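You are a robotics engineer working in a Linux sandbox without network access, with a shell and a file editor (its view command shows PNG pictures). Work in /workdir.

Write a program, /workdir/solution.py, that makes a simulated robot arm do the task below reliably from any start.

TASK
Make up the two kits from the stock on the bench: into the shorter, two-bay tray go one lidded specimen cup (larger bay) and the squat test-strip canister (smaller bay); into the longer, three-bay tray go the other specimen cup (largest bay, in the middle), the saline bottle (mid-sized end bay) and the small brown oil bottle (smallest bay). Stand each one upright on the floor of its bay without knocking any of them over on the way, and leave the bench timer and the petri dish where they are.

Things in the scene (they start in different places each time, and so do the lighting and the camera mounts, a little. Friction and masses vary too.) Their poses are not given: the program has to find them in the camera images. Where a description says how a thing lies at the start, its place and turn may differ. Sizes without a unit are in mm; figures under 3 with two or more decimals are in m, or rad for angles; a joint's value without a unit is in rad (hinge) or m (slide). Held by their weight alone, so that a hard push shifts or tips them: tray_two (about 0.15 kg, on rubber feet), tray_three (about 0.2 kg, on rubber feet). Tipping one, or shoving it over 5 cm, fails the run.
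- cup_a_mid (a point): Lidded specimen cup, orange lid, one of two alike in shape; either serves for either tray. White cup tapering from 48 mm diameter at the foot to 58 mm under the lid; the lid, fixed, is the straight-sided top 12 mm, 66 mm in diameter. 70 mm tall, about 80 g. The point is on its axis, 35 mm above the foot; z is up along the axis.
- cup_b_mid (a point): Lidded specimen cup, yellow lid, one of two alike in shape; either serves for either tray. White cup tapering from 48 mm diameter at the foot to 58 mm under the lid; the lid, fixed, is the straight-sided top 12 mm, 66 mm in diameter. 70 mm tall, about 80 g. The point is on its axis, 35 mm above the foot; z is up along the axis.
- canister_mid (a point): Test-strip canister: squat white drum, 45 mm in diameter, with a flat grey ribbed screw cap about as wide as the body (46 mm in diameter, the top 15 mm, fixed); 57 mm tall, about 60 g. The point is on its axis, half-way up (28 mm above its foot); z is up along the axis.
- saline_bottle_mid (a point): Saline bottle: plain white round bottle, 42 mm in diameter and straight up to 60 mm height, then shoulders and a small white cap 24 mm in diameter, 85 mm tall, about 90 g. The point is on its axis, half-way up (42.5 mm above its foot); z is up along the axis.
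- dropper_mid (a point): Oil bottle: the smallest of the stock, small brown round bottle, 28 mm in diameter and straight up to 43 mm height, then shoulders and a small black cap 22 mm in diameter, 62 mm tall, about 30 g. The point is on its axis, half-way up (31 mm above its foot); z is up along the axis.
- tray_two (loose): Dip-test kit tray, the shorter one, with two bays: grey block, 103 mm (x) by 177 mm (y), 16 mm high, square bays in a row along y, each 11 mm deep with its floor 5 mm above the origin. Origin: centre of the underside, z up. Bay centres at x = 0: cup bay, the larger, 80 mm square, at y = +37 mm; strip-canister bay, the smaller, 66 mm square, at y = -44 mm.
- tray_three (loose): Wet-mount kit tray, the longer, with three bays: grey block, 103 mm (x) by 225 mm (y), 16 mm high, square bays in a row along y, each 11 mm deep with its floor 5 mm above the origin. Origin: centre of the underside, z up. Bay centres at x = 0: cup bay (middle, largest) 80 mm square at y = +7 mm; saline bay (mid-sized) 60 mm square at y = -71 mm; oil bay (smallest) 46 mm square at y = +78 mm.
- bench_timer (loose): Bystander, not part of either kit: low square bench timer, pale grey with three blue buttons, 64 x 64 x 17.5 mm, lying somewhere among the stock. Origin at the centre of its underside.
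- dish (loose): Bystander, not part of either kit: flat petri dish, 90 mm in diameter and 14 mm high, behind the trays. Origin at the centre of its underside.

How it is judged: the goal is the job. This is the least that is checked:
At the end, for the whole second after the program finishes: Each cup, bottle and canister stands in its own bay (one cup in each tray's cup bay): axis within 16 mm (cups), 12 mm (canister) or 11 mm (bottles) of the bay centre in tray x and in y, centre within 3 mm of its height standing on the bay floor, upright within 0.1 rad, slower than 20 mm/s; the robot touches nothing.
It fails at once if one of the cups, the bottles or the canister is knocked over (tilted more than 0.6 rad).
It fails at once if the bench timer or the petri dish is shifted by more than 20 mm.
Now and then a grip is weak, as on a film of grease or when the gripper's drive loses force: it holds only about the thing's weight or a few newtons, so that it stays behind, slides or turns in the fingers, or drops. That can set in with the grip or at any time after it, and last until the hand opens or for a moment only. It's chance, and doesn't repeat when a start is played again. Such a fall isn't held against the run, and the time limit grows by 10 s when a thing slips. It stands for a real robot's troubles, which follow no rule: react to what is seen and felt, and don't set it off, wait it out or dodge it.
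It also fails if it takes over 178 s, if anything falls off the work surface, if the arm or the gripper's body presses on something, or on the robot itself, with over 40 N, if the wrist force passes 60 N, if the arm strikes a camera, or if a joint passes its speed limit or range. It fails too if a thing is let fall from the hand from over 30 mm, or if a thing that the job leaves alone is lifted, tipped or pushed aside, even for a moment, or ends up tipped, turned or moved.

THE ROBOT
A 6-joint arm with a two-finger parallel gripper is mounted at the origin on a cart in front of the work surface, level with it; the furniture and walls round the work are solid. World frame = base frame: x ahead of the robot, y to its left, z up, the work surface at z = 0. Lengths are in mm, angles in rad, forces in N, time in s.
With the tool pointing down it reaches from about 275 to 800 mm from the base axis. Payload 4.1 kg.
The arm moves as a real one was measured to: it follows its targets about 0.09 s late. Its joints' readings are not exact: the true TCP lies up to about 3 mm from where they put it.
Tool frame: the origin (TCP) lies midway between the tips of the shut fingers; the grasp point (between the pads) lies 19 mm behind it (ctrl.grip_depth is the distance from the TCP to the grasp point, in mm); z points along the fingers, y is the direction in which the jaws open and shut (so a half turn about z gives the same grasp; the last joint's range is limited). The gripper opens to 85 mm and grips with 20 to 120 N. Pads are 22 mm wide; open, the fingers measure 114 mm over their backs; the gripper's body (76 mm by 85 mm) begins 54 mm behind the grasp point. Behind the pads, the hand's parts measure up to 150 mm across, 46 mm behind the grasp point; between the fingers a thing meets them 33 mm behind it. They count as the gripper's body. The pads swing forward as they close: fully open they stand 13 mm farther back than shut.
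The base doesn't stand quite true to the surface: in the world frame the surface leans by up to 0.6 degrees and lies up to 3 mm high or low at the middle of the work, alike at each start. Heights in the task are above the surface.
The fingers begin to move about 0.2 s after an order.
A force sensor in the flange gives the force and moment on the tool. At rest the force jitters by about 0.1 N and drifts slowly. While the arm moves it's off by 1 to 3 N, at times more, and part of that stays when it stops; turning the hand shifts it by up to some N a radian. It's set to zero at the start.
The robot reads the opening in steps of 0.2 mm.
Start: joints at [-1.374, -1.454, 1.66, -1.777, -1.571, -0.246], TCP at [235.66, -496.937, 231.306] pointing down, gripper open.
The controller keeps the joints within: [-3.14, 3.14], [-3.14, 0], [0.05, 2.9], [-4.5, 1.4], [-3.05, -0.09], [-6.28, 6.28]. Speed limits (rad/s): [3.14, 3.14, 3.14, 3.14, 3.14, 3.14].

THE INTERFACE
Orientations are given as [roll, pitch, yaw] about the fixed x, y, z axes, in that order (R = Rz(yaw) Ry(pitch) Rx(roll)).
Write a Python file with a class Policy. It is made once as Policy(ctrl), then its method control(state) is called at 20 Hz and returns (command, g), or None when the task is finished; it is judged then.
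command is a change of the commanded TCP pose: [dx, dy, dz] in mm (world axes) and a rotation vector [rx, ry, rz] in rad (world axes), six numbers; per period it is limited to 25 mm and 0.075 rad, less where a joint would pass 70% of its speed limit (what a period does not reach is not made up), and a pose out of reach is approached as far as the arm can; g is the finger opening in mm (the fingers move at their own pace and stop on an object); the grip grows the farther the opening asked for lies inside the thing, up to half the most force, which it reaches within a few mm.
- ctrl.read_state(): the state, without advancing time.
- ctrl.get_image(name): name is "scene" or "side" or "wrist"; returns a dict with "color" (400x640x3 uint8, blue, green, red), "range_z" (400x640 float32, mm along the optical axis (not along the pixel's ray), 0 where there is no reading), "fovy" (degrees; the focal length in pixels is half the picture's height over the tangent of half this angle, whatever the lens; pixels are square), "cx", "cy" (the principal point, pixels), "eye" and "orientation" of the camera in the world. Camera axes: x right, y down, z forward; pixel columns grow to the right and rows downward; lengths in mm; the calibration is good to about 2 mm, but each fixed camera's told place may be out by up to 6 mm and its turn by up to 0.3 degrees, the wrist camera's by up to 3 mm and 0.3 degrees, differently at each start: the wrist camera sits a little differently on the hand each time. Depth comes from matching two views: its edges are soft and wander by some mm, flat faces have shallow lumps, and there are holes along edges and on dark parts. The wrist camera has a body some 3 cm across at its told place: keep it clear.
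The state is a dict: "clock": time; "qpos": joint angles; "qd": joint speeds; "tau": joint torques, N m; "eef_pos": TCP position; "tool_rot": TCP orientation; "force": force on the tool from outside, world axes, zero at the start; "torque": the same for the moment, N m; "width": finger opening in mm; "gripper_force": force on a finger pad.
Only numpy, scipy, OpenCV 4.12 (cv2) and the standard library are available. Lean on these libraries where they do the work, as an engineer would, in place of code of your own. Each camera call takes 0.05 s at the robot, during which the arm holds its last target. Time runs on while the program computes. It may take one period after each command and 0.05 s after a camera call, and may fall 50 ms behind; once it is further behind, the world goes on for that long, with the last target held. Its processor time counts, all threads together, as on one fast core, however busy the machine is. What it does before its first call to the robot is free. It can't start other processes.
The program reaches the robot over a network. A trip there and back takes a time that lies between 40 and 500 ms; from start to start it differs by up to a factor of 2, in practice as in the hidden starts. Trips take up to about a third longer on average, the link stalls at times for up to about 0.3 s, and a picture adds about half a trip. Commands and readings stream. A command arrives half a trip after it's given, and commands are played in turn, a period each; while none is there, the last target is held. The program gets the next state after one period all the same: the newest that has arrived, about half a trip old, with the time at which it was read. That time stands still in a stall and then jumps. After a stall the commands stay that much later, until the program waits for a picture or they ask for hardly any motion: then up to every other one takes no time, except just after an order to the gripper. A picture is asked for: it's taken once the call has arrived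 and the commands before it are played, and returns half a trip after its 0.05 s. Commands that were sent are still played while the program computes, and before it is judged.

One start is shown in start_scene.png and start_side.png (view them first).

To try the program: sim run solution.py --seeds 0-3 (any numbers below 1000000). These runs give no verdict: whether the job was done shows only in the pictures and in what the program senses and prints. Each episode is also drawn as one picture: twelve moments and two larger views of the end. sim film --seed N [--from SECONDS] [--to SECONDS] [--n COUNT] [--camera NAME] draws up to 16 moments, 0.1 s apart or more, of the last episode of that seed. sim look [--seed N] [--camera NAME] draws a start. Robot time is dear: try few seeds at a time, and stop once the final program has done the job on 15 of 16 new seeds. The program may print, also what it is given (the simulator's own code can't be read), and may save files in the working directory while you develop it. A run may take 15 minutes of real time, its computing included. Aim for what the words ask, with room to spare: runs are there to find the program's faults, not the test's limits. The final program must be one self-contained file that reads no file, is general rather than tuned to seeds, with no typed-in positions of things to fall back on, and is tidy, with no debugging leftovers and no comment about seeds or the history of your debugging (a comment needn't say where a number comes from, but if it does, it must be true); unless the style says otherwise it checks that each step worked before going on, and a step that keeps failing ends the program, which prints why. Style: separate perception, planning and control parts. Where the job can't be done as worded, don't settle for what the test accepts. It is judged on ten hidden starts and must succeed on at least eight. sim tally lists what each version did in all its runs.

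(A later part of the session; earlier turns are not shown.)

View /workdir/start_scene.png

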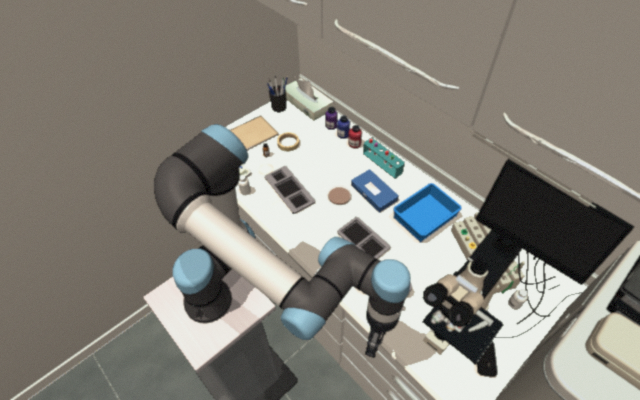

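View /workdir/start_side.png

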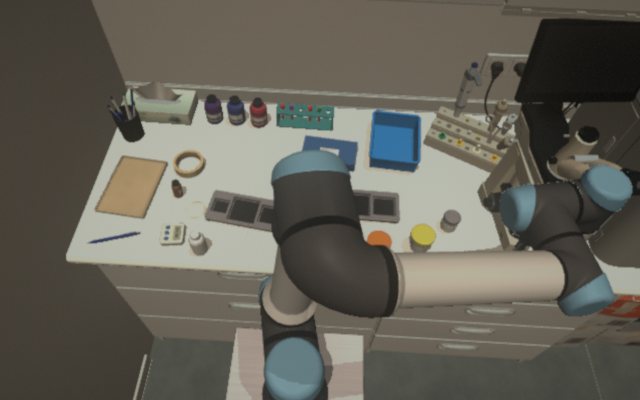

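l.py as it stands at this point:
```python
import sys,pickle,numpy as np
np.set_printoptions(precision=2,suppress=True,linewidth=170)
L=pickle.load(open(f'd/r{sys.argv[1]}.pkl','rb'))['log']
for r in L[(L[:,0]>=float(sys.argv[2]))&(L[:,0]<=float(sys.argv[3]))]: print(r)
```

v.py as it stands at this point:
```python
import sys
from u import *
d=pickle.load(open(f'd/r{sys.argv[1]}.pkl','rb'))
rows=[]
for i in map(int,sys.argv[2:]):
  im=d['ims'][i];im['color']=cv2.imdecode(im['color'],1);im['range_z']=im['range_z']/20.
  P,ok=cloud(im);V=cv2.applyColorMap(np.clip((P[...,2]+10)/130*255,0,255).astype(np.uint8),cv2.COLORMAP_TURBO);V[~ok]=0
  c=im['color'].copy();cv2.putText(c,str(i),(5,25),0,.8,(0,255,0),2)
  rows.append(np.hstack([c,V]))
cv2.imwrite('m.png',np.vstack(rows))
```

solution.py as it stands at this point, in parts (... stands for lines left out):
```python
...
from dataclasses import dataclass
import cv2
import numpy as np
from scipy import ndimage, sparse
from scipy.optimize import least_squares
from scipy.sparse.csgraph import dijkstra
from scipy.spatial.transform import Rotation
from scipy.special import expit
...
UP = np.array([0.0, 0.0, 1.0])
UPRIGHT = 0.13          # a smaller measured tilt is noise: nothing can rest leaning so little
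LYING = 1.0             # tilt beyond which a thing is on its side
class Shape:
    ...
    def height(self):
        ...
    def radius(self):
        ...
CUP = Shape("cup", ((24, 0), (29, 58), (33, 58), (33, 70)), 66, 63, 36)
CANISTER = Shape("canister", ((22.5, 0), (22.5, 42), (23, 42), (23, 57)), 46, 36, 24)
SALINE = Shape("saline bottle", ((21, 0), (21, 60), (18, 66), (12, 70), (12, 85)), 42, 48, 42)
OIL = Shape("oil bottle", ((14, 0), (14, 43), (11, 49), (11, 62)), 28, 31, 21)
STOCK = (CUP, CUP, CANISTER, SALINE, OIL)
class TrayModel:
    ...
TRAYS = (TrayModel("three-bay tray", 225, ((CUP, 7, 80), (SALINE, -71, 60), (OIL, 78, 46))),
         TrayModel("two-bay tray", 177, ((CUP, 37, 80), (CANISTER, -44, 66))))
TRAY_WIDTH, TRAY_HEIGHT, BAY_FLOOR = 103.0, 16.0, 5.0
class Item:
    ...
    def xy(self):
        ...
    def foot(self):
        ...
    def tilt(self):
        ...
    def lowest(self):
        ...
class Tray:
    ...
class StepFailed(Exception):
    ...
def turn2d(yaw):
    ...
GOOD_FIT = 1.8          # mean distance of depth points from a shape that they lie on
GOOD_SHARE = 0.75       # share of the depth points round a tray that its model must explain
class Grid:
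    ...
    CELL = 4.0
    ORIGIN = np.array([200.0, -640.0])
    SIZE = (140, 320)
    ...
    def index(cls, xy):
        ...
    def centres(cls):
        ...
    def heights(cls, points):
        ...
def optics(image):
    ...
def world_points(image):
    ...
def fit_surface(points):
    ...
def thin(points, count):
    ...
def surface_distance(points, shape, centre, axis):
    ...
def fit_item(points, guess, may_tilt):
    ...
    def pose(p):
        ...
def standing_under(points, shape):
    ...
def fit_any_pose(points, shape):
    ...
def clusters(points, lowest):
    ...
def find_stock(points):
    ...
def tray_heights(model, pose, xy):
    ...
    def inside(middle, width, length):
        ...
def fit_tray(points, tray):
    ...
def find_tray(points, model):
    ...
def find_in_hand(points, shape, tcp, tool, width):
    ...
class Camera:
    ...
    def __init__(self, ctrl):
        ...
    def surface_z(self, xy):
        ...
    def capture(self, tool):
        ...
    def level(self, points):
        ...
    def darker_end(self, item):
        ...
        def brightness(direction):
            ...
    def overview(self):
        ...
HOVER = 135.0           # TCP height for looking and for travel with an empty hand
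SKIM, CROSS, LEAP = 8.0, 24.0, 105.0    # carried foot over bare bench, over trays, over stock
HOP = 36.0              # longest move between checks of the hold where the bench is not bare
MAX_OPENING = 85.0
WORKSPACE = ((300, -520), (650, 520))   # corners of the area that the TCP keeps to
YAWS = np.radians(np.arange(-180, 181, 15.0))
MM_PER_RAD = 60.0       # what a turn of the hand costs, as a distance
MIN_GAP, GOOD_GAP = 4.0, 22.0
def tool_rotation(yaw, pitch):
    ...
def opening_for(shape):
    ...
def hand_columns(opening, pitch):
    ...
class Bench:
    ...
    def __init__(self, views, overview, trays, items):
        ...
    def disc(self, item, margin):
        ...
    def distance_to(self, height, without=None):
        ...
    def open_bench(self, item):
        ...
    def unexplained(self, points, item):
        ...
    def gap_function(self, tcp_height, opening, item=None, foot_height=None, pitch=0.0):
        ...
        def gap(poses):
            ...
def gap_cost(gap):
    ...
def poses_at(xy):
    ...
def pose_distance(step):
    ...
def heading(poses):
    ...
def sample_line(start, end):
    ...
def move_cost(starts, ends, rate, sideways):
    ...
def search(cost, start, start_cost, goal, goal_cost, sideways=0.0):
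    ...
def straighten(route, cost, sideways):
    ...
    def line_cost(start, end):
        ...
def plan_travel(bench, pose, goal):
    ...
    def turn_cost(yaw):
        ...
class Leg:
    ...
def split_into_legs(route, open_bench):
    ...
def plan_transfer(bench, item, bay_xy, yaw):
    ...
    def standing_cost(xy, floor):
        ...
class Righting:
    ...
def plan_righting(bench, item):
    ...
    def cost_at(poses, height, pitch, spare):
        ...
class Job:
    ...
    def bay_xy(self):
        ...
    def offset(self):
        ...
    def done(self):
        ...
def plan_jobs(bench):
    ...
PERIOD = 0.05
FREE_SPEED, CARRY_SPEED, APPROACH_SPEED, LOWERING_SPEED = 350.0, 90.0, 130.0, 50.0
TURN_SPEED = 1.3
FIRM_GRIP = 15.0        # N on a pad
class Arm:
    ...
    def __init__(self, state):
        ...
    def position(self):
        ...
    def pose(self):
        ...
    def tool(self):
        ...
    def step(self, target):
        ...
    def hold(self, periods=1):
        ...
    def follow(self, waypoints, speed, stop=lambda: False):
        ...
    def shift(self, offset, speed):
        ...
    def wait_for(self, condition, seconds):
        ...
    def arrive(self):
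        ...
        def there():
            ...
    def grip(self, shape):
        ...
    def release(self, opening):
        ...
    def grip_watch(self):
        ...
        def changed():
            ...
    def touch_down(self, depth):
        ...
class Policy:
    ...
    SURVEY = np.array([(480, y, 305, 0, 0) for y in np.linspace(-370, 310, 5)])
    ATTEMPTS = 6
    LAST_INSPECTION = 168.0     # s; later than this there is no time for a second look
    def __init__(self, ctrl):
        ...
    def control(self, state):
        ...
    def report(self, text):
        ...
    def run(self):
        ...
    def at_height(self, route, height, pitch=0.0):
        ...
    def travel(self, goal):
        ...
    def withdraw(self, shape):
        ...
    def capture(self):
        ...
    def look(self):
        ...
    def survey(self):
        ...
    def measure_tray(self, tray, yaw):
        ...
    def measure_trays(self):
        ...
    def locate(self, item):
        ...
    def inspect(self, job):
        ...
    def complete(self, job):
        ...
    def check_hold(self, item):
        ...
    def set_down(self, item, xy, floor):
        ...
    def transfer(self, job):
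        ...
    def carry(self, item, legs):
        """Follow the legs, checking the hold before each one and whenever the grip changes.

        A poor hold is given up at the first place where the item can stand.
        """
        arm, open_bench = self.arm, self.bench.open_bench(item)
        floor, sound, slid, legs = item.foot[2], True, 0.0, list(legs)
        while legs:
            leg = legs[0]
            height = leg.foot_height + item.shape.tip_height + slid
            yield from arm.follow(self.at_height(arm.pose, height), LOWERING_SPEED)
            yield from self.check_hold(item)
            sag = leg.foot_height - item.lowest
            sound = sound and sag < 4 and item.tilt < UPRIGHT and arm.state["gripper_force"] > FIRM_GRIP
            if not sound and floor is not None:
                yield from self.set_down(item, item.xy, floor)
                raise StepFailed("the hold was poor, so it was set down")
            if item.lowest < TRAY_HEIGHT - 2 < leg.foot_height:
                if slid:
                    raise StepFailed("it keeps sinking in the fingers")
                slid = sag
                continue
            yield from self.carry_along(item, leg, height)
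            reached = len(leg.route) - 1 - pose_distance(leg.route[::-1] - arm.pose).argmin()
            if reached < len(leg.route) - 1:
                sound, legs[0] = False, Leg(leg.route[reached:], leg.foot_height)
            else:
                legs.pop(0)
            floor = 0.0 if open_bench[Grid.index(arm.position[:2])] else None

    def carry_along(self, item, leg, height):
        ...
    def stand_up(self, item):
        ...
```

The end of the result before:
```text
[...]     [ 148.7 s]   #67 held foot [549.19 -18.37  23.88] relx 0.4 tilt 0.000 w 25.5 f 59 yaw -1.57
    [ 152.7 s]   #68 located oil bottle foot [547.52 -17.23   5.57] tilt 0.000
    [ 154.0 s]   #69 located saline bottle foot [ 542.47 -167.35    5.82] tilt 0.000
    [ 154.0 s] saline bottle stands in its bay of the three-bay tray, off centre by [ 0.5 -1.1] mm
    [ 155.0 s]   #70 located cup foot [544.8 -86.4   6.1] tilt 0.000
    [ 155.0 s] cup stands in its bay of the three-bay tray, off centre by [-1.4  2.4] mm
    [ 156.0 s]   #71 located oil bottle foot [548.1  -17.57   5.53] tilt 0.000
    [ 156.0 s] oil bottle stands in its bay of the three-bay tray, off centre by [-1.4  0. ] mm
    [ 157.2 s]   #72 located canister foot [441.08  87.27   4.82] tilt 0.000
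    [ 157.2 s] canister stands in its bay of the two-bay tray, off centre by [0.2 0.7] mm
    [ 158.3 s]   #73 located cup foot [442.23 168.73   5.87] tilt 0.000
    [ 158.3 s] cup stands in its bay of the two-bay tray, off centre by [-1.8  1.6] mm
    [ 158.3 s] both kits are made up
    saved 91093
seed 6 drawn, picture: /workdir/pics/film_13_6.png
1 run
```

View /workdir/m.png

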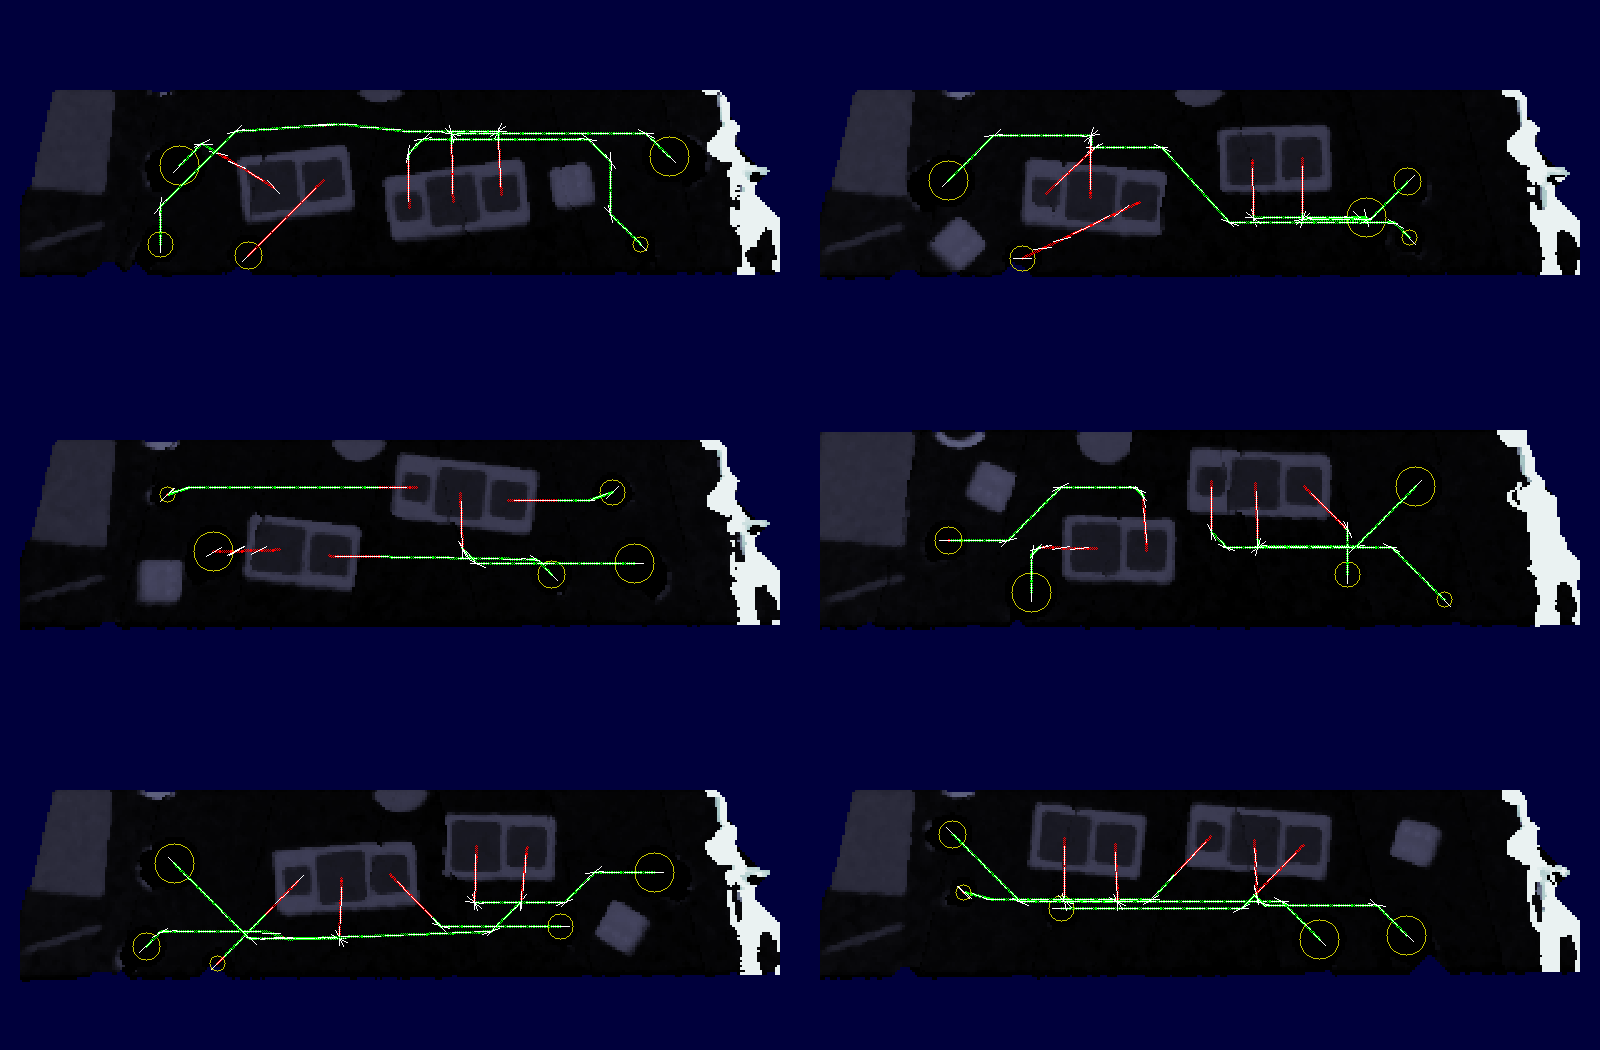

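```bash
cd /workdir; python3 l.py 91093 50.6 53.0;echo; python3 l.py 91093 56.8 58.4; echo;python3 l.py 91093 62.3 63.6; python3 v.py 91093 25 28
```

View /workdir/m.png

```text
[  50.63  466.33 -234.02   48.57   -1.3     0.4     0.52   65.96    0.    466.35 -234.05   48.63   14.  ]
[  50.67  466.35 -234.03   48.58   -1.18    0.23    0.48   65.96    0.    466.35 -234.05   48.63   14.  ]
[  50.72  466.36 -234.06   48.61   -0.83    0.38    0.6    65.96    0.    466.35 -234.05   48.63   14.  ]
[  50.78  466.36 -234.04   48.61   -0.84    0.5     0.38   65.96    0.    466.35 -234.05   48.63   14.  ]
[  50.83  466.36 -234.05   48.62   -1.05    0.04    0.5    65.96    0.    466.35 -234.05   48.63   14.  ]
[  50.88  466.36 -234.05   48.62   -0.99    0.3     0.41   65.96    0.    466.35 -234.05   48.63   14.  ]
[  50.92  466.38 -234.05   48.63   -0.88    0.39    0.24   63.58    0.    466.35 -234.05   48.63   14.  ]
[  50.96  466.38 -234.05   48.64   -1.15    0.5     0.29   57.8     0.    466.35 -234.05   48.63   14.  ]
[  51.02  466.39 -234.06   48.64   -0.88    0.12    0.52   49.13    0.    466.35 -234.05   48.63   14.  ]
[  51.08  466.45 -234.09   48.71   -1.54    2.85   18.99   39.61   51.74  466.35 -234.05   48.63   14.  ]
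[  51.12  466.65 -234.23   49.01   -1.57    1.5     6.02   39.27   59.72  466.35 -234.05   48.63   14.  ]
[  51.17  466.62 -234.21   49.01   -1.13    1.26    6.07   39.27   59.66  466.35 -234.05   48.63   14.  ]
[  51.23  466.61 -234.21   49.     -1.11    1.27    5.88   39.27   59.66  466.35 -234.05   48.63   14.  ]
[  51.28  466.58 -234.21   48.94   -0.61    0.54    4.2    39.1    60.55  466.35 -234.05   49.11   14.  ]
[  51.33  466.46 -234.13   48.8    -1.45    0.7    -0.06   40.63   14.27  466.35 -234.05   50.06   14.  ]
[  51.38  466.39 -234.08   48.7    -0.93    0.79    0.89   40.97    5.26  466.35 -234.05   51.49   14.  ]
[  51.43  466.41 -234.07   48.68   -0.95    0.54    0.67   40.97    4.2   466.35 -234.05   53.39   14.  ]
[  51.48  466.41 -234.08   48.67   -0.77    0.76    0.94   40.97    4.09  466.35 -234.05   55.77   14.  ]
[  51.52  466.35 -234.02   48.76   -1.12    0.85   -0.18   40.97    3.96  466.35 -234.05   58.15   14.  ]
[  51.57  466.32 -234.01   49.19   -0.91    0.79   -0.58   40.97    3.69  466.35 -234.05   60.53   14.  ]
[  51.63  466.3  -234.     50.5    -1.22    0.69   -0.64   40.97    3.31  466.35 -234.05   62.91   14.  ]
[  51.67  466.31 -234.     51.76   -1.17    0.33   -0.42   40.97    2.98  466.35 -234.05   65.29   14.  ]
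[  51.7   466.31 -233.98   52.67   -1.06    0.74   -0.24   40.97    2.75  466.35 -234.05   67.67   14.  ]
[  51.78  466.33 -233.99   56.35   -0.9     0.9    -0.76   40.8     3.67  466.35 -234.05   69.57   14.  ]
[  51.83  466.34 -234.02   58.72   -1.34    0.44   -0.24   40.63    4.    466.35 -234.05   71.     14.  ]
[  51.88  466.34 -234.04   61.1    -1.94    0.73   -0.5    40.46    4.04  466.35 -234.05   71.95   14.  ]
[  51.92  466.34 -234.04   63.09   -1.76    0.49    1.63   39.44    3.43  466.35 -234.05   72.43   14.  ]
[  51.98  466.51 -234.19   66.08   -1.72    0.49    3.73   36.38    4.08  466.35 -234.05   72.43   14.  ]
[  52.02  466.55 -234.25   67.98   -2.07    0.91    3.93   34.34    4.12  466.35 -234.05   72.43   14.  ]
[  52.06  466.59 -234.25   69.28   -1.58    0.66    4.2    32.98    4.07  466.35 -234.05   72.43   14.  ]
[  52.08  466.59 -234.27   70.13   -1.62    1.13    4.38   31.96    4.06  466.35 -234.05   72.43   14.  ]
[  52.08  466.59 -234.27   70.13   -1.62    1.13    4.38   31.96    4.06  466.35 -234.05   72.43   66.  ]
[  52.61  466.68 -234.37   72.94   -0.54   -0.07    5.96   26.35    4.14  466.35 -234.05   72.43   66.  ]
[  52.66  466.67 -234.36   72.93   -0.66   -0.08    5.92   26.35    4.14  466.35 -234.05   72.43   66.  ]
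[  52.71  466.69 -234.34   72.95   -0.49   -0.03    5.56   26.35    4.14  466.35 -234.05   72.43   66.  ]
[  52.76  466.68 -234.35   72.94   -0.75   -0.1     5.97   26.35    4.14  466.35 -234.05   72.43   66.  ]
[  52.8   466.68 -234.36   72.95   -0.23    0.16    6.12   26.35    4.14  466.35 -234.05   72.43   66.  ]
[  52.86  466.69 -234.36   72.94   -0.76   -0.28    5.63   26.35    4.14  466.35 -234.05   72.43   66.  ]
[  52.91  466.66 -234.34   72.92   -1.18    0.09    0.46   27.71    0.18  466.35 -234.05   72.43   66.  ]
[  52.96  466.43 -234.11   72.58   -1.1     0.46   -0.45   34.68    0.    466.35 -234.05   72.43   66.  ]

[  56.81  466.11 -234.49   48.78   -1.32    0.7     1.13   49.13    0.    466.1  -234.48   48.78   14.  ]
[  56.86  466.11 -234.49   48.78   -1.79    0.82    1.91   41.65    1.04  466.1  -234.48   48.78   14.  ]
[  56.91  466.41 -234.69   49.16   -1.5     1.1     5.09   39.1    59.75  466.1  -234.48   48.78   14.  ]
[  56.95  466.38 -234.67   49.15   -1.19    1.01    6.12   39.1    59.67  466.1  -234.48   48.78   14.  ]
[  57.    466.38 -234.68   49.15   -0.87    0.93    5.81   39.1    59.67  466.1  -234.48   48.78   14.  ]
[  57.04  466.38 -234.65   49.15   -1.06    0.41    5.     39.1    60.01  466.1  -234.48   48.78   14.  ]
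[  57.11  466.35 -234.65   49.11   -1.29    0.34   -0.02   39.95   31.75  466.1  -234.48   49.25   14.  ]
[  57.16  466.18 -234.5    48.87   -1.11    0.56    1.65   40.8     7.78  466.1  -234.48   50.2    14.  ]
[  57.21  466.17 -234.49   48.84   -1.14    0.5     1.49   40.97    5.75  466.1  -234.48   51.62   14.  ]
[  57.24  466.17 -234.5    48.83   -1.09    0.54    1.17   40.97    5.39  466.1  -234.48   53.51   14.  ]
[  57.3   466.16 -234.51   48.82   -1.15    0.5     1.24   40.97    5.32  466.1  -234.48   55.88   14.  ]
[  57.36  466.1  -234.47   48.91   -1.5     0.71   -0.03   40.97    5.23  466.1  -234.48   58.24   14.  ]
[  57.41  466.07 -234.43   49.33   -0.94    0.44   -0.39   40.97    5.09  466.1  -234.48   60.61   14.  ]
[  57.46  466.04 -234.42   50.22   -1.6     0.37   -0.89   40.97    4.79  466.1  -234.48   62.97   14.  ]
[  57.51  466.06 -234.41   51.6    -1.47    0.42   -0.18   40.97    4.33  466.1  -234.48   65.34   14.  ]
[  57.55  466.04 -234.42   53.1    -0.92    0.31   -0.29   40.97    3.81  466.1  -234.48   67.7    14.  ]
[  57.6   466.07 -234.43   55.28   -1.58    0.41   -0.52   40.97    3.05  466.1  -234.48   69.6    14.  ]
[  57.65  466.09 -234.44   57.62   -0.9     0.76   -0.56   40.63    4.59  466.1  -234.48   71.02   14.  ]
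[  57.71  466.11 -234.45   60.38   -1.02    1.08    0.13   40.46    5.21  466.1  -234.48   71.96   14.  ]
[  57.75  466.11 -234.46   62.37   -1.31    0.3    -0.23   39.78    5.14  466.1  -234.48   72.44   14.  ]
[  57.8   466.2  -234.55   64.85   -1.36    0.71    2.73   37.74    5.26  466.1  -234.48   72.44   14.  ]
[  57.84  466.25 -234.64   66.88   -1.07    0.01    2.83   36.04    5.25  466.1  -234.48   72.44   14.  ]
[  57.91  466.39 -234.72   69.66   -1.14    0.5     5.03   32.3     5.26  466.1  -234.48   72.44   14.  ]
[  57.95  466.45 -234.81   71.03   -1.51    0.11    9.07   29.75    5.85  466.1  -234.48   72.44   14.  ]
[  57.99  466.56 -234.9    72.11   -1.45   -0.05    8.27   27.71    5.45  466.1  -234.48   72.44   66.  ]
[  58.36  466.56 -234.86   73.11   -1.18    0.22    7.89   25.67    5.36  466.1  -234.48   72.44   66.  ]

[  62.32  466.16 -234.63   48.7    -0.81    0.61   -0.48   65.96    0.    466.16 -234.64   48.72   14.  ]
[  62.35  466.17 -234.64   48.71   -0.64    0.28   -0.15   65.96    0.    466.16 -234.64   48.72   14.  ]
[  62.42  466.17 -234.63   48.71   -0.67    0.32   -0.02   65.96    0.    466.16 -234.64   48.72   14.  ]
[  62.48  466.19 -234.64   48.74   -1.16    0.05   -0.26   65.96    0.    466.16 -234.64   48.72   14.  ]
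[  62.5   466.18 -234.64   48.72   -0.85    0.11   -0.11   64.6     0.    466.16 -234.64   48.72   14.  ]
[  62.58  466.17 -234.64   48.71   -0.96    0.15   -0.34   54.06    0.    466.16 -234.64   48.72   14.  ]
[  62.62  466.17 -234.63   48.72   -0.75    0.65   -0.27   47.94    0.    466.16 -234.64   48.72   14.  ]
[  62.67  466.25 -234.68   48.78   -0.4     3.37   19.29   39.44   48.76  466.16 -234.64   48.72   14.  ]
[  62.73  466.45 -234.81   49.09   -0.56    1.08    5.49   39.1    59.73  466.16 -234.64   48.72   14.  ]
[  62.77  466.45 -234.81   49.1    -0.75    1.04    5.14   39.1    59.7   466.16 -234.64   48.72   14.  ]
[  62.83  466.47 -234.81   49.12   -0.65    0.85    5.08   39.1    59.7   466.16 -234.64   48.72   14.  ]
[  62.88  466.44 -234.81   49.11   -0.68    1.05    4.85   39.1    59.7   466.16 -234.64   49.2    14.  ]
[  62.92  466.45 -234.81   49.11   -0.67    0.78    5.1    39.1    59.7   466.16 -234.64   50.14   14.  ]
[  62.97  466.45 -234.8    49.1    -0.6     0.91    5.14   39.1    59.7   466.16 -234.64   51.57   14.  ]
[  62.99  466.45 -234.82   49.1    -0.58    0.99    5.15   39.1    59.7   466.16 -234.64   53.46   14.  ]
[  63.06  466.45 -234.82   49.11   -0.57    0.86    4.86   39.1    59.7   466.16 -234.64   55.83   14.  ]
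[  63.12  466.35 -234.74   49.19   -0.79    0.21    0.3    39.1    60.18  466.16 -234.64   58.2    14.  ]
[  63.17  466.11 -234.59   49.56   -1.21    0.57   -1.96   39.1    60.33  466.16 -234.64   60.57   14.  ]
[  63.23  466.08 -234.54   50.55   -0.94    0.24   -1.66   39.1    60.34  466.16 -234.64   62.94   14.  ]
[  63.27  466.06 -234.54   52.06   -1.07    0.2    -1.1    39.1    60.34  466.16 -234.64   65.32   14.  ]
[  63.33  466.07 -234.54   54.07   -1.24    0.35   -1.52   39.1    60.34  466.16 -234.64   67.69   14.  ]
[  63.37  466.09 -234.55   55.95   -1.21    0.73   -1.38   39.1    60.34  466.16 -234.64   69.58   14.  ]
[  63.39  466.08 -234.55   57.11   -1.3     0.59   -1.36   39.1    60.34  466.16 -234.64   71.     14.  ]
[  63.48  466.12 -234.59   61.09   -0.88    0.15   -1.86   39.1    60.34  466.16 -234.64   71.95   14.  ]
[  63.52  466.12 -234.58   63.45   -1.16   -0.07   -0.99   39.1    60.34  466.16 -234.64   72.43   14.  ]
[  63.58  466.12 -234.58   65.8    -1.42    0.68   -0.63   39.1    60.34  466.16 -234.64   72.43   14.  ]
```

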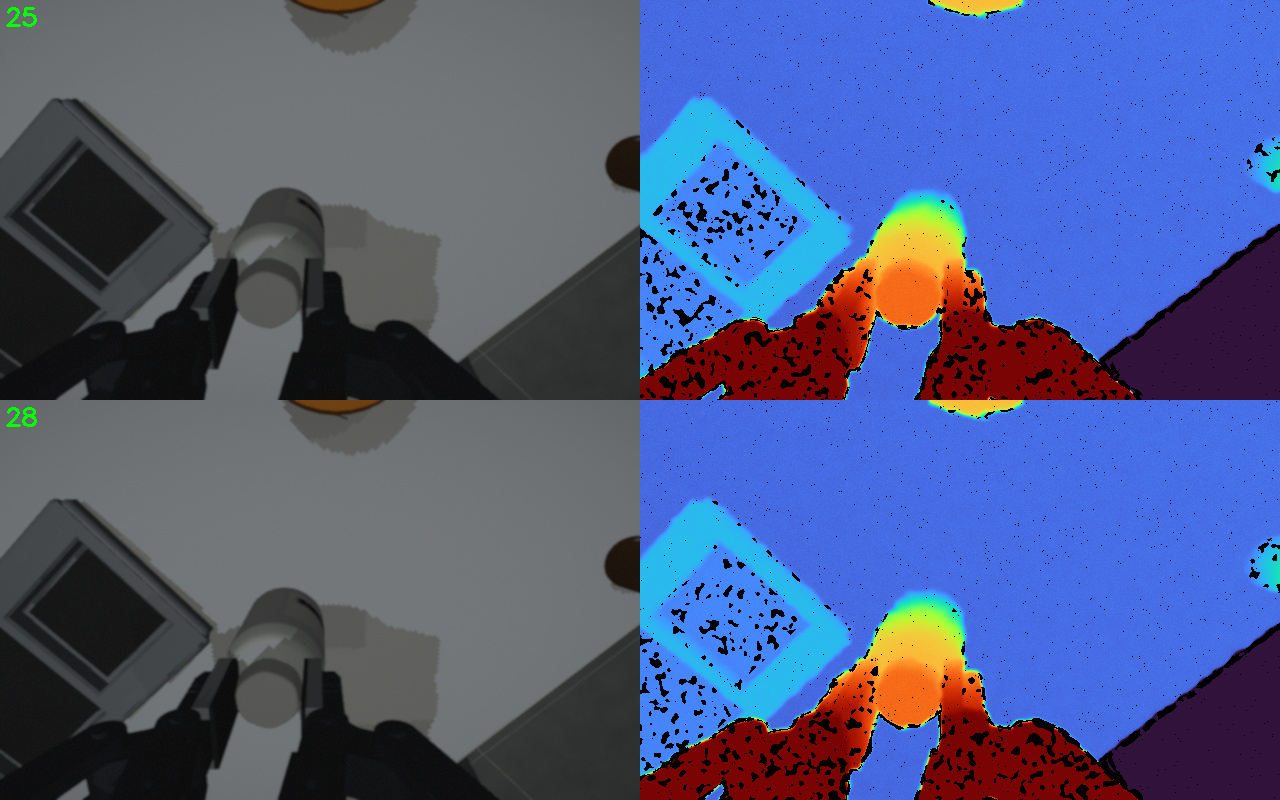

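```bash
cd /workdir; python3 - <<'E'
s=open('solution.py').read()
def rep(a,b):
    global s
    assert s.count(a)==1,a
    s=s.replace(a,b)
rep('''            yield from arm.follow(self.at_height(arm.pose, height), LOWERING_SPEED)
''','''            sound &= yield from arm.follow(self.at_height(arm.pose, height), LOWERING_SPEED, arm.grip_watch())
''')
open('solution.py','w').write(s)
E
(cat solution.py devtail.py; echo "FAULTS=[('end',72,9,-0.8,0.3),('end',50,9,-0.8,0.3),('end',25,9,-0.8,0.3)]"; cat faults.py) > devf.py
cat > topple.py <<'E'
_Dev=Policy
class Policy(_Dev):
    """lays the first items over, to exercise stand_up"""
    def __init__(s,c):
        super().__init__(c); s.seen=set()
    def carry(s,item,legs):
        if id(item) not in s.seen and len(s.seen)<3 and item.shape is not CUP:
            s.seen.add(id(item)); arm=s.arm
            R=legs[0].route; R=R[:max(1,int(len(R)*.5))]
            h=item.shape.tip_height
            yield from arm.follow(s.at_height(R,h+12),90)
            gap=lambda p:s.bench.gap_function(h,60,item,pitch=p)(arm.pose)
            p=max((.85,-.85),key=gap)
            yield from arm.follow(s.at_height(arm.pose,h+12,p),90)
            yield from arm.follow(s.at_height(arm.pose,h*np.cos(p)+item.shape.outline[0][0]*.75+4,p),50)
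            item.centre[:2]=arm.position[:2]
            raise StepFailed('TOPPLED on purpose')
        yield from super().carry(item,legs)
    def stand_up(s,item):
        s.report(f'stand_up axis {item.axis} {plan_righting(s.bench,item)}')
        yield from super().stand_up(item)
E
cat solution.py devtail.py topple.py > devt.py
sim run devf.py --seeds 8; sim run devt.py --seeds 9
```

```text
seed 8: ran (169.9 s, 6.6 s of it while the program computed)
  peaks (forces smoothed over 0.04 s; joint_speed as a share of its limit): {'wrist_N': 15.23, 'joint_speed': 0.45}
  printed:
    [   7.3 s] trays [array([ 433.72, -130.23,    6.25]), array([524.91, 193.04,   0.09])] items [('cup', array([ 507.13, -369.44])), ('cup', array([ 386.94, -294.89])), ('can', array([ 426.04, -387.43])), ('sal', array([495.42, 337.06])), ('oil', array([401.48, 228.44]))]
    [  16.6 s] mount [-0.69 -0.09 -0.  ]
    [  18.7 s]   #9 located oil bottle foot [401.64 229.56  -0.23] tilt 0.000
    [  22.1 s]   #10 held foot [401.4  229.35  23.63] relx 0.3 tilt 0.000 w 25.3 f 59 yaw -2.36
    [  23.4 s]   #11 held foot [401.16 228.16   7.11] relx 0.4 tilt 0.000 w 25.3 f 59 yaw -2.36
    [  26.5 s] FAULT ('end', 72, 9, -0.8, 0.3)
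    [  27.7 s]   #12 held foot [437.48  10.48  -0.42] relx 0.1 tilt 0.000 w 23.3 f 59 yaw -3.14
    [  27.7 s] oil bottle: the hold was poor, so it was set down
    [  29.4 s]   #13 located oil bottle foot [437.81  10.58  -0.55] tilt 0.000
    [  30.3 s]   #14 located oil bottle foot [437.77  10.82  -0.47] tilt 0.000
    [  33.6 s]   #15 held foot [437.07  10.82  23.46] relx 0.7 tilt 0.000 w 25.3 f 59 yaw -3.14
    [  34.9 s]   #16 held foot [436.9  -19.2   22.89] relx 0.7 tilt 0.000 w 25.3 f 59 yaw -3.14
    [  36.0 s]   #17 held foot [436.72 -52.01  22.83] relx 0.6 tilt 0.000 w 25.3 f 59 yaw -3.14
    [  40.5 s]   #18 located oil bottle foot [438.12 -52.1    4.88] tilt 0.000
    [  43.2 s]   #19 located saline bottle foot [496.77 338.36  -0.14] tilt 0.000
    [  46.1 s]   #20 held foot [496.7  337.75   7.37] relx 0.6 tilt 0.000 w 39.1 f 60 yaw -1.57
    [  48.3 s]   #21 held foot [455.82 308.63  22.83] relx 0.6 tilt 0.000 w 39.1 f 60 yaw -0.79
    [  49.8 s]   #22 held foot [437.77 290.62   6.98] relx 0.6 tilt 0.000 w 39.1 f 60 yaw -0.79
    [  60.1 s]   #23 held foot [ 516.43 -203.45   23.14] relx 0.6 tilt 0.000 w 39.1 f 60 yaw -1.57
    [  61.3 s]   #24 held foot [ 486.78 -202.69   22.88] relx 0.7 tilt 0.000 w 39.1 f 60 yaw -1.57
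    [  61.4 s] FAULT ('end', 50, 9, -0.8, 0.3)
    [  62.4 s]   #25 held foot [ 463.27 -202.16   16.8 ] relx 0.7 tilt 0.005 w 38.4 f 59 yaw -1.57
    [  63.6 s]   #26 held foot [ 433.47 -201.67   16.27] relx 1.1 tilt 0.002 w 38.4 f 60 yaw -1.57
    [  67.0 s]   #27 located saline bottle foot [ 442.34 -198.41    5.29] tilt 0.000
    [  67.9 s]   #28 located saline bottle foot [ 442.17 -198.38    5.15] tilt 0.000
    [  70.9 s]   #29 held foot [ 442.12 -198.9    23.53] relx 0.5 tilt 0.000 w 39.1 f 60 yaw -1.57
    [  71.8 s]   #30 held foot [ 432.35 -201.16   23.04] relx 0.5 tilt 0.000 w 39.1 f 60 yaw -1.57
    [  75.8 s]   #31 located saline bottle foot [ 432.39 -200.48    5.18] tilt 0.000
    [  77.1 s]   #32 located cup foot [ 384.73 -294.35    0.11] tilt 0.000
    [  80.0 s]   #33 held foot [ 384.69 -295.92    7.12] relx 1.6 tilt 0.000 w 62.4 f 65 yaw -1.57
    [  91.7 s]   #34 held foot [434.9  219.43  22.2 ] relx 1.7 tilt 0.000 w 62.4 f 65 yaw -1.57
    [  93.0 s]   #35 held foot [464.19 222.65  22.44] relx 1.4 tilt 0.000 w 62.4 f 65 yaw -1.57
    [  94.2 s]   #36 held foot [493.51 225.28  22.5 ] relx 1.7 tilt 0.000 w 62.4 f 65 yaw -1.57
    [  94.3 s] FAULT ('end', 25, 9, -0.8, 0.3)
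    [  95.2 s]   #37 held foot [523.07 230.84   8.15] relx -0.7 tilt 0.019 w 60.7 f 61 yaw -1.57
    [  98.4 s] cup: the arm did not reach its target
    [ 100.0 s]   #38 located cup foot [508.85 231.08   5.43] tilt 0.000
    [ 100.9 s]   #39 located cup foot [512.77 231.19   5.36] tilt 0.000
    [ 104.3 s] cup: the arm did not reach its target
    [ 105.5 s]   #40 located cup foot [507.28 230.68   5.35] tilt 0.000
    [ 106.4 s]   #41 located cup foot [511.77 231.32   5.32] tilt 0.000
    [ 109.5 s]   #42 held foot [511.69 230.4   23.23] relx 0.9 tilt 0.000 w 62.4 f 65 yaw -1.57
    [ 110.4 s]   #43 held foot [522.81 229.28  22.71] relx 1.3 tilt 0.000 w 62.4 f 65 yaw -1.57
    [ 114.5 s]   #44 located cup foot [524.11 230.62   5.37] tilt 0.000
    [ 117.4 s]   #45 located cup foot [ 503.65 -370.27   -0.02] tilt 0.000
    [ 120.5 s]   #46 held foot [ 504.5  -370.74    7.05] relx 1.1 tilt 0.000 w 63.1 f 66 yaw -0.52
    [ 126.1 s]   #47 held foot [ 522.34 -119.36   22.73] relx 1.4 tilt 0.000 w 63.1 f 66 yaw -1.57
    [ 126.4 s] FAULT ('end', 72, 9, -0.8, 0.3)
    [ 127.3 s]   #48 held foot [ 493.49 -120.96   16.41] relx 1.1 tilt 0.000 w 62.9 f 62 yaw -1.57
    [ 128.6 s]   #49 held foot [ 464.54 -122.56   16.06] relx 1.3 tilt 0.000 w 62.7 f 65 yaw -1.57
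    [ 129.6 s]   #50 held foot [ 434.8  -124.37   15.52] relx 1.6 tilt 0.000 w 62.7 f 66 yaw -1.57
    [ 133.3 s]   #51 located cup foot [ 437.57 -121.17    5.41] tilt 0.000
    [ 135.3 s]   #52 located canister foot [ 425.11 -387.96   -0.88] tilt 0.000
    [ 138.2 s]   #53 held foot [ 425.36 -388.21    7.46] relx 0.4 tilt 0.000 w 44.0 f 61 yaw -0.79
    [ 139.4 s]   #54 held foot [ 450.94 -363.34    2.43] relx 0.6 tilt 0.000 w 43.9 f 61 yaw -0.79
    [ 141.7 s] canister: the hold was poor, so it was set down
    [ 143.4 s]   #55 located canister foot [ 450.92 -363.18   -0.87] tilt 0.000
    [ 144.5 s]   #56 located canister foot [ 451.33 -363.24   -0.81] tilt 0.000
    [ 147.6 s]   #57 held foot [ 451.46 -363.36    7.38] relx 0.2 tilt 0.000 w 44.0 f 61 yaw -0.79
    [ 154.7 s]   #58 held foot [535.07  71.12  22.82] relx 0.3 tilt 0.000 w 44.0 f 61 yaw -0.03
    [ 156.1 s]   #59 held foot [533.41  98.83  22.9 ] relx 0.3 tilt 0.000 w 44.0 f 61 yaw -0.39
    [ 157.4 s]   #60 held foot [531.91 124.2   22.97] relx 0.3 tilt 0.000 w 44.0 f 61 yaw -0.72
    [ 158.5 s]   #61 held foot [530.45 149.56  22.92] relx 0.4 tilt 0.000 w 44.0 f 61 yaw -1.05
    [ 162.9 s]   #62 located canister foot [529.87 150.08   4.43] tilt 0.000
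    [ 164.7 s]   #63 located saline bottle foot [ 432.41 -200.43    5.22] tilt 0.000
    [ 164.7 s] saline bottle stands in its bay of the three-bay tray, off centre by [0.1 0.1] mm
    [ 165.9 s]   #64 located cup foot [ 435.14 -121.23    5.4 ] tilt 0.000
    [ 165.9 s] cup stands in its bay of the three-bay tray, off centre by [-0.1  1.8] mm
    [ 166.9 s]   #65 located oil bottle foot [438.27 -51.95   4.93] tilt 0.000
    [ 166.9 s] oil bottle stands in its bay of the three-bay tray, off centre by [ 0.4 -0.4] mm
    [ 168.3 s]   #66 located canister foot [530.76 150.34   4.46] tilt 0.000
    [ 168.3 s] canister stands in its bay of the two-bay tray, off centre by [0.8 0.3] mm
    [ 168.3 s] cup stands in its bay of the two-bay tray, off centre by [ 1.6 -0.2] mm
    [ 168.3 s] both kits are made up
    saved 23711
seed 8 drawn, picture: /workdir/pics/film_14_8.png
1 run
seed 9: ran (33.33 s, 4.45 s of it while the program computed)
  peaks (forces smoothed over 0.04 s; joint_speed as a share of its limit): {'wrist_N': 5.67, 'joint_speed': 0.68}
  printed:
    [   7.2 s] trays [array([484.46, 171.8 ,   0.13]), array([ 460.18, -121.11,    0.09])] items [('cup', array([ 558.91, -420.54])), ('cup', array([ 360.42, -408.97])), ('can', array([451.08, 386.2 ])), ('sal', array([549.32, 327.15])), ('oil', array([ 392.84, -285.48]))]
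    [  16.4 s] mount [0.45 1.76 0.  ]
    [  19.0 s]   #9 located saline bottle foot [549.23 328.39   0.46] tilt 0.000
    [  22.8 s] saline bottle: TOPPLED on purpose
    [  25.2 s]   #10 located saline bottle foot [585.8  442.07  20.82] tilt 1.572
    [  26.6 s]   #11 located saline bottle foot [586.13 441.32  21.06] tilt 1.581
    [  26.6 s] saline bottle: there is no room to stand it up
    [  27.6 s]   #12 located saline bottle foot [585.74 440.8   21.15] tilt 1.583
    [  27.6 s] saline bottle: there is no room to stand it up
    [  28.6 s]   #13 located saline bottle foot [586.04 441.1   21.22] tilt 1.583
    [  28.6 s] saline bottle: there is no room to stand it up
    [  29.7 s]   #14 located saline bottle foot [585.83 440.76  21.23] tilt 1.586
    [  29.7 s] saline bottle: there is no room to stand it up
    [  30.8 s]   #15 located saline bottle foot [585.76 440.97  21.26] tilt 1.584
    [  30.8 s] saline bottle: there is no room to stand it up
    [  31.8 s]   #16 located saline bottle foot [585.74 441.06  21.26] tilt 1.585
    [  31.8 s] giving up: the saline bottle could not be put in its bay
    saved 12380
seed 9 drawn, picture: /workdir/pics/film_15_9.png
1 run
```

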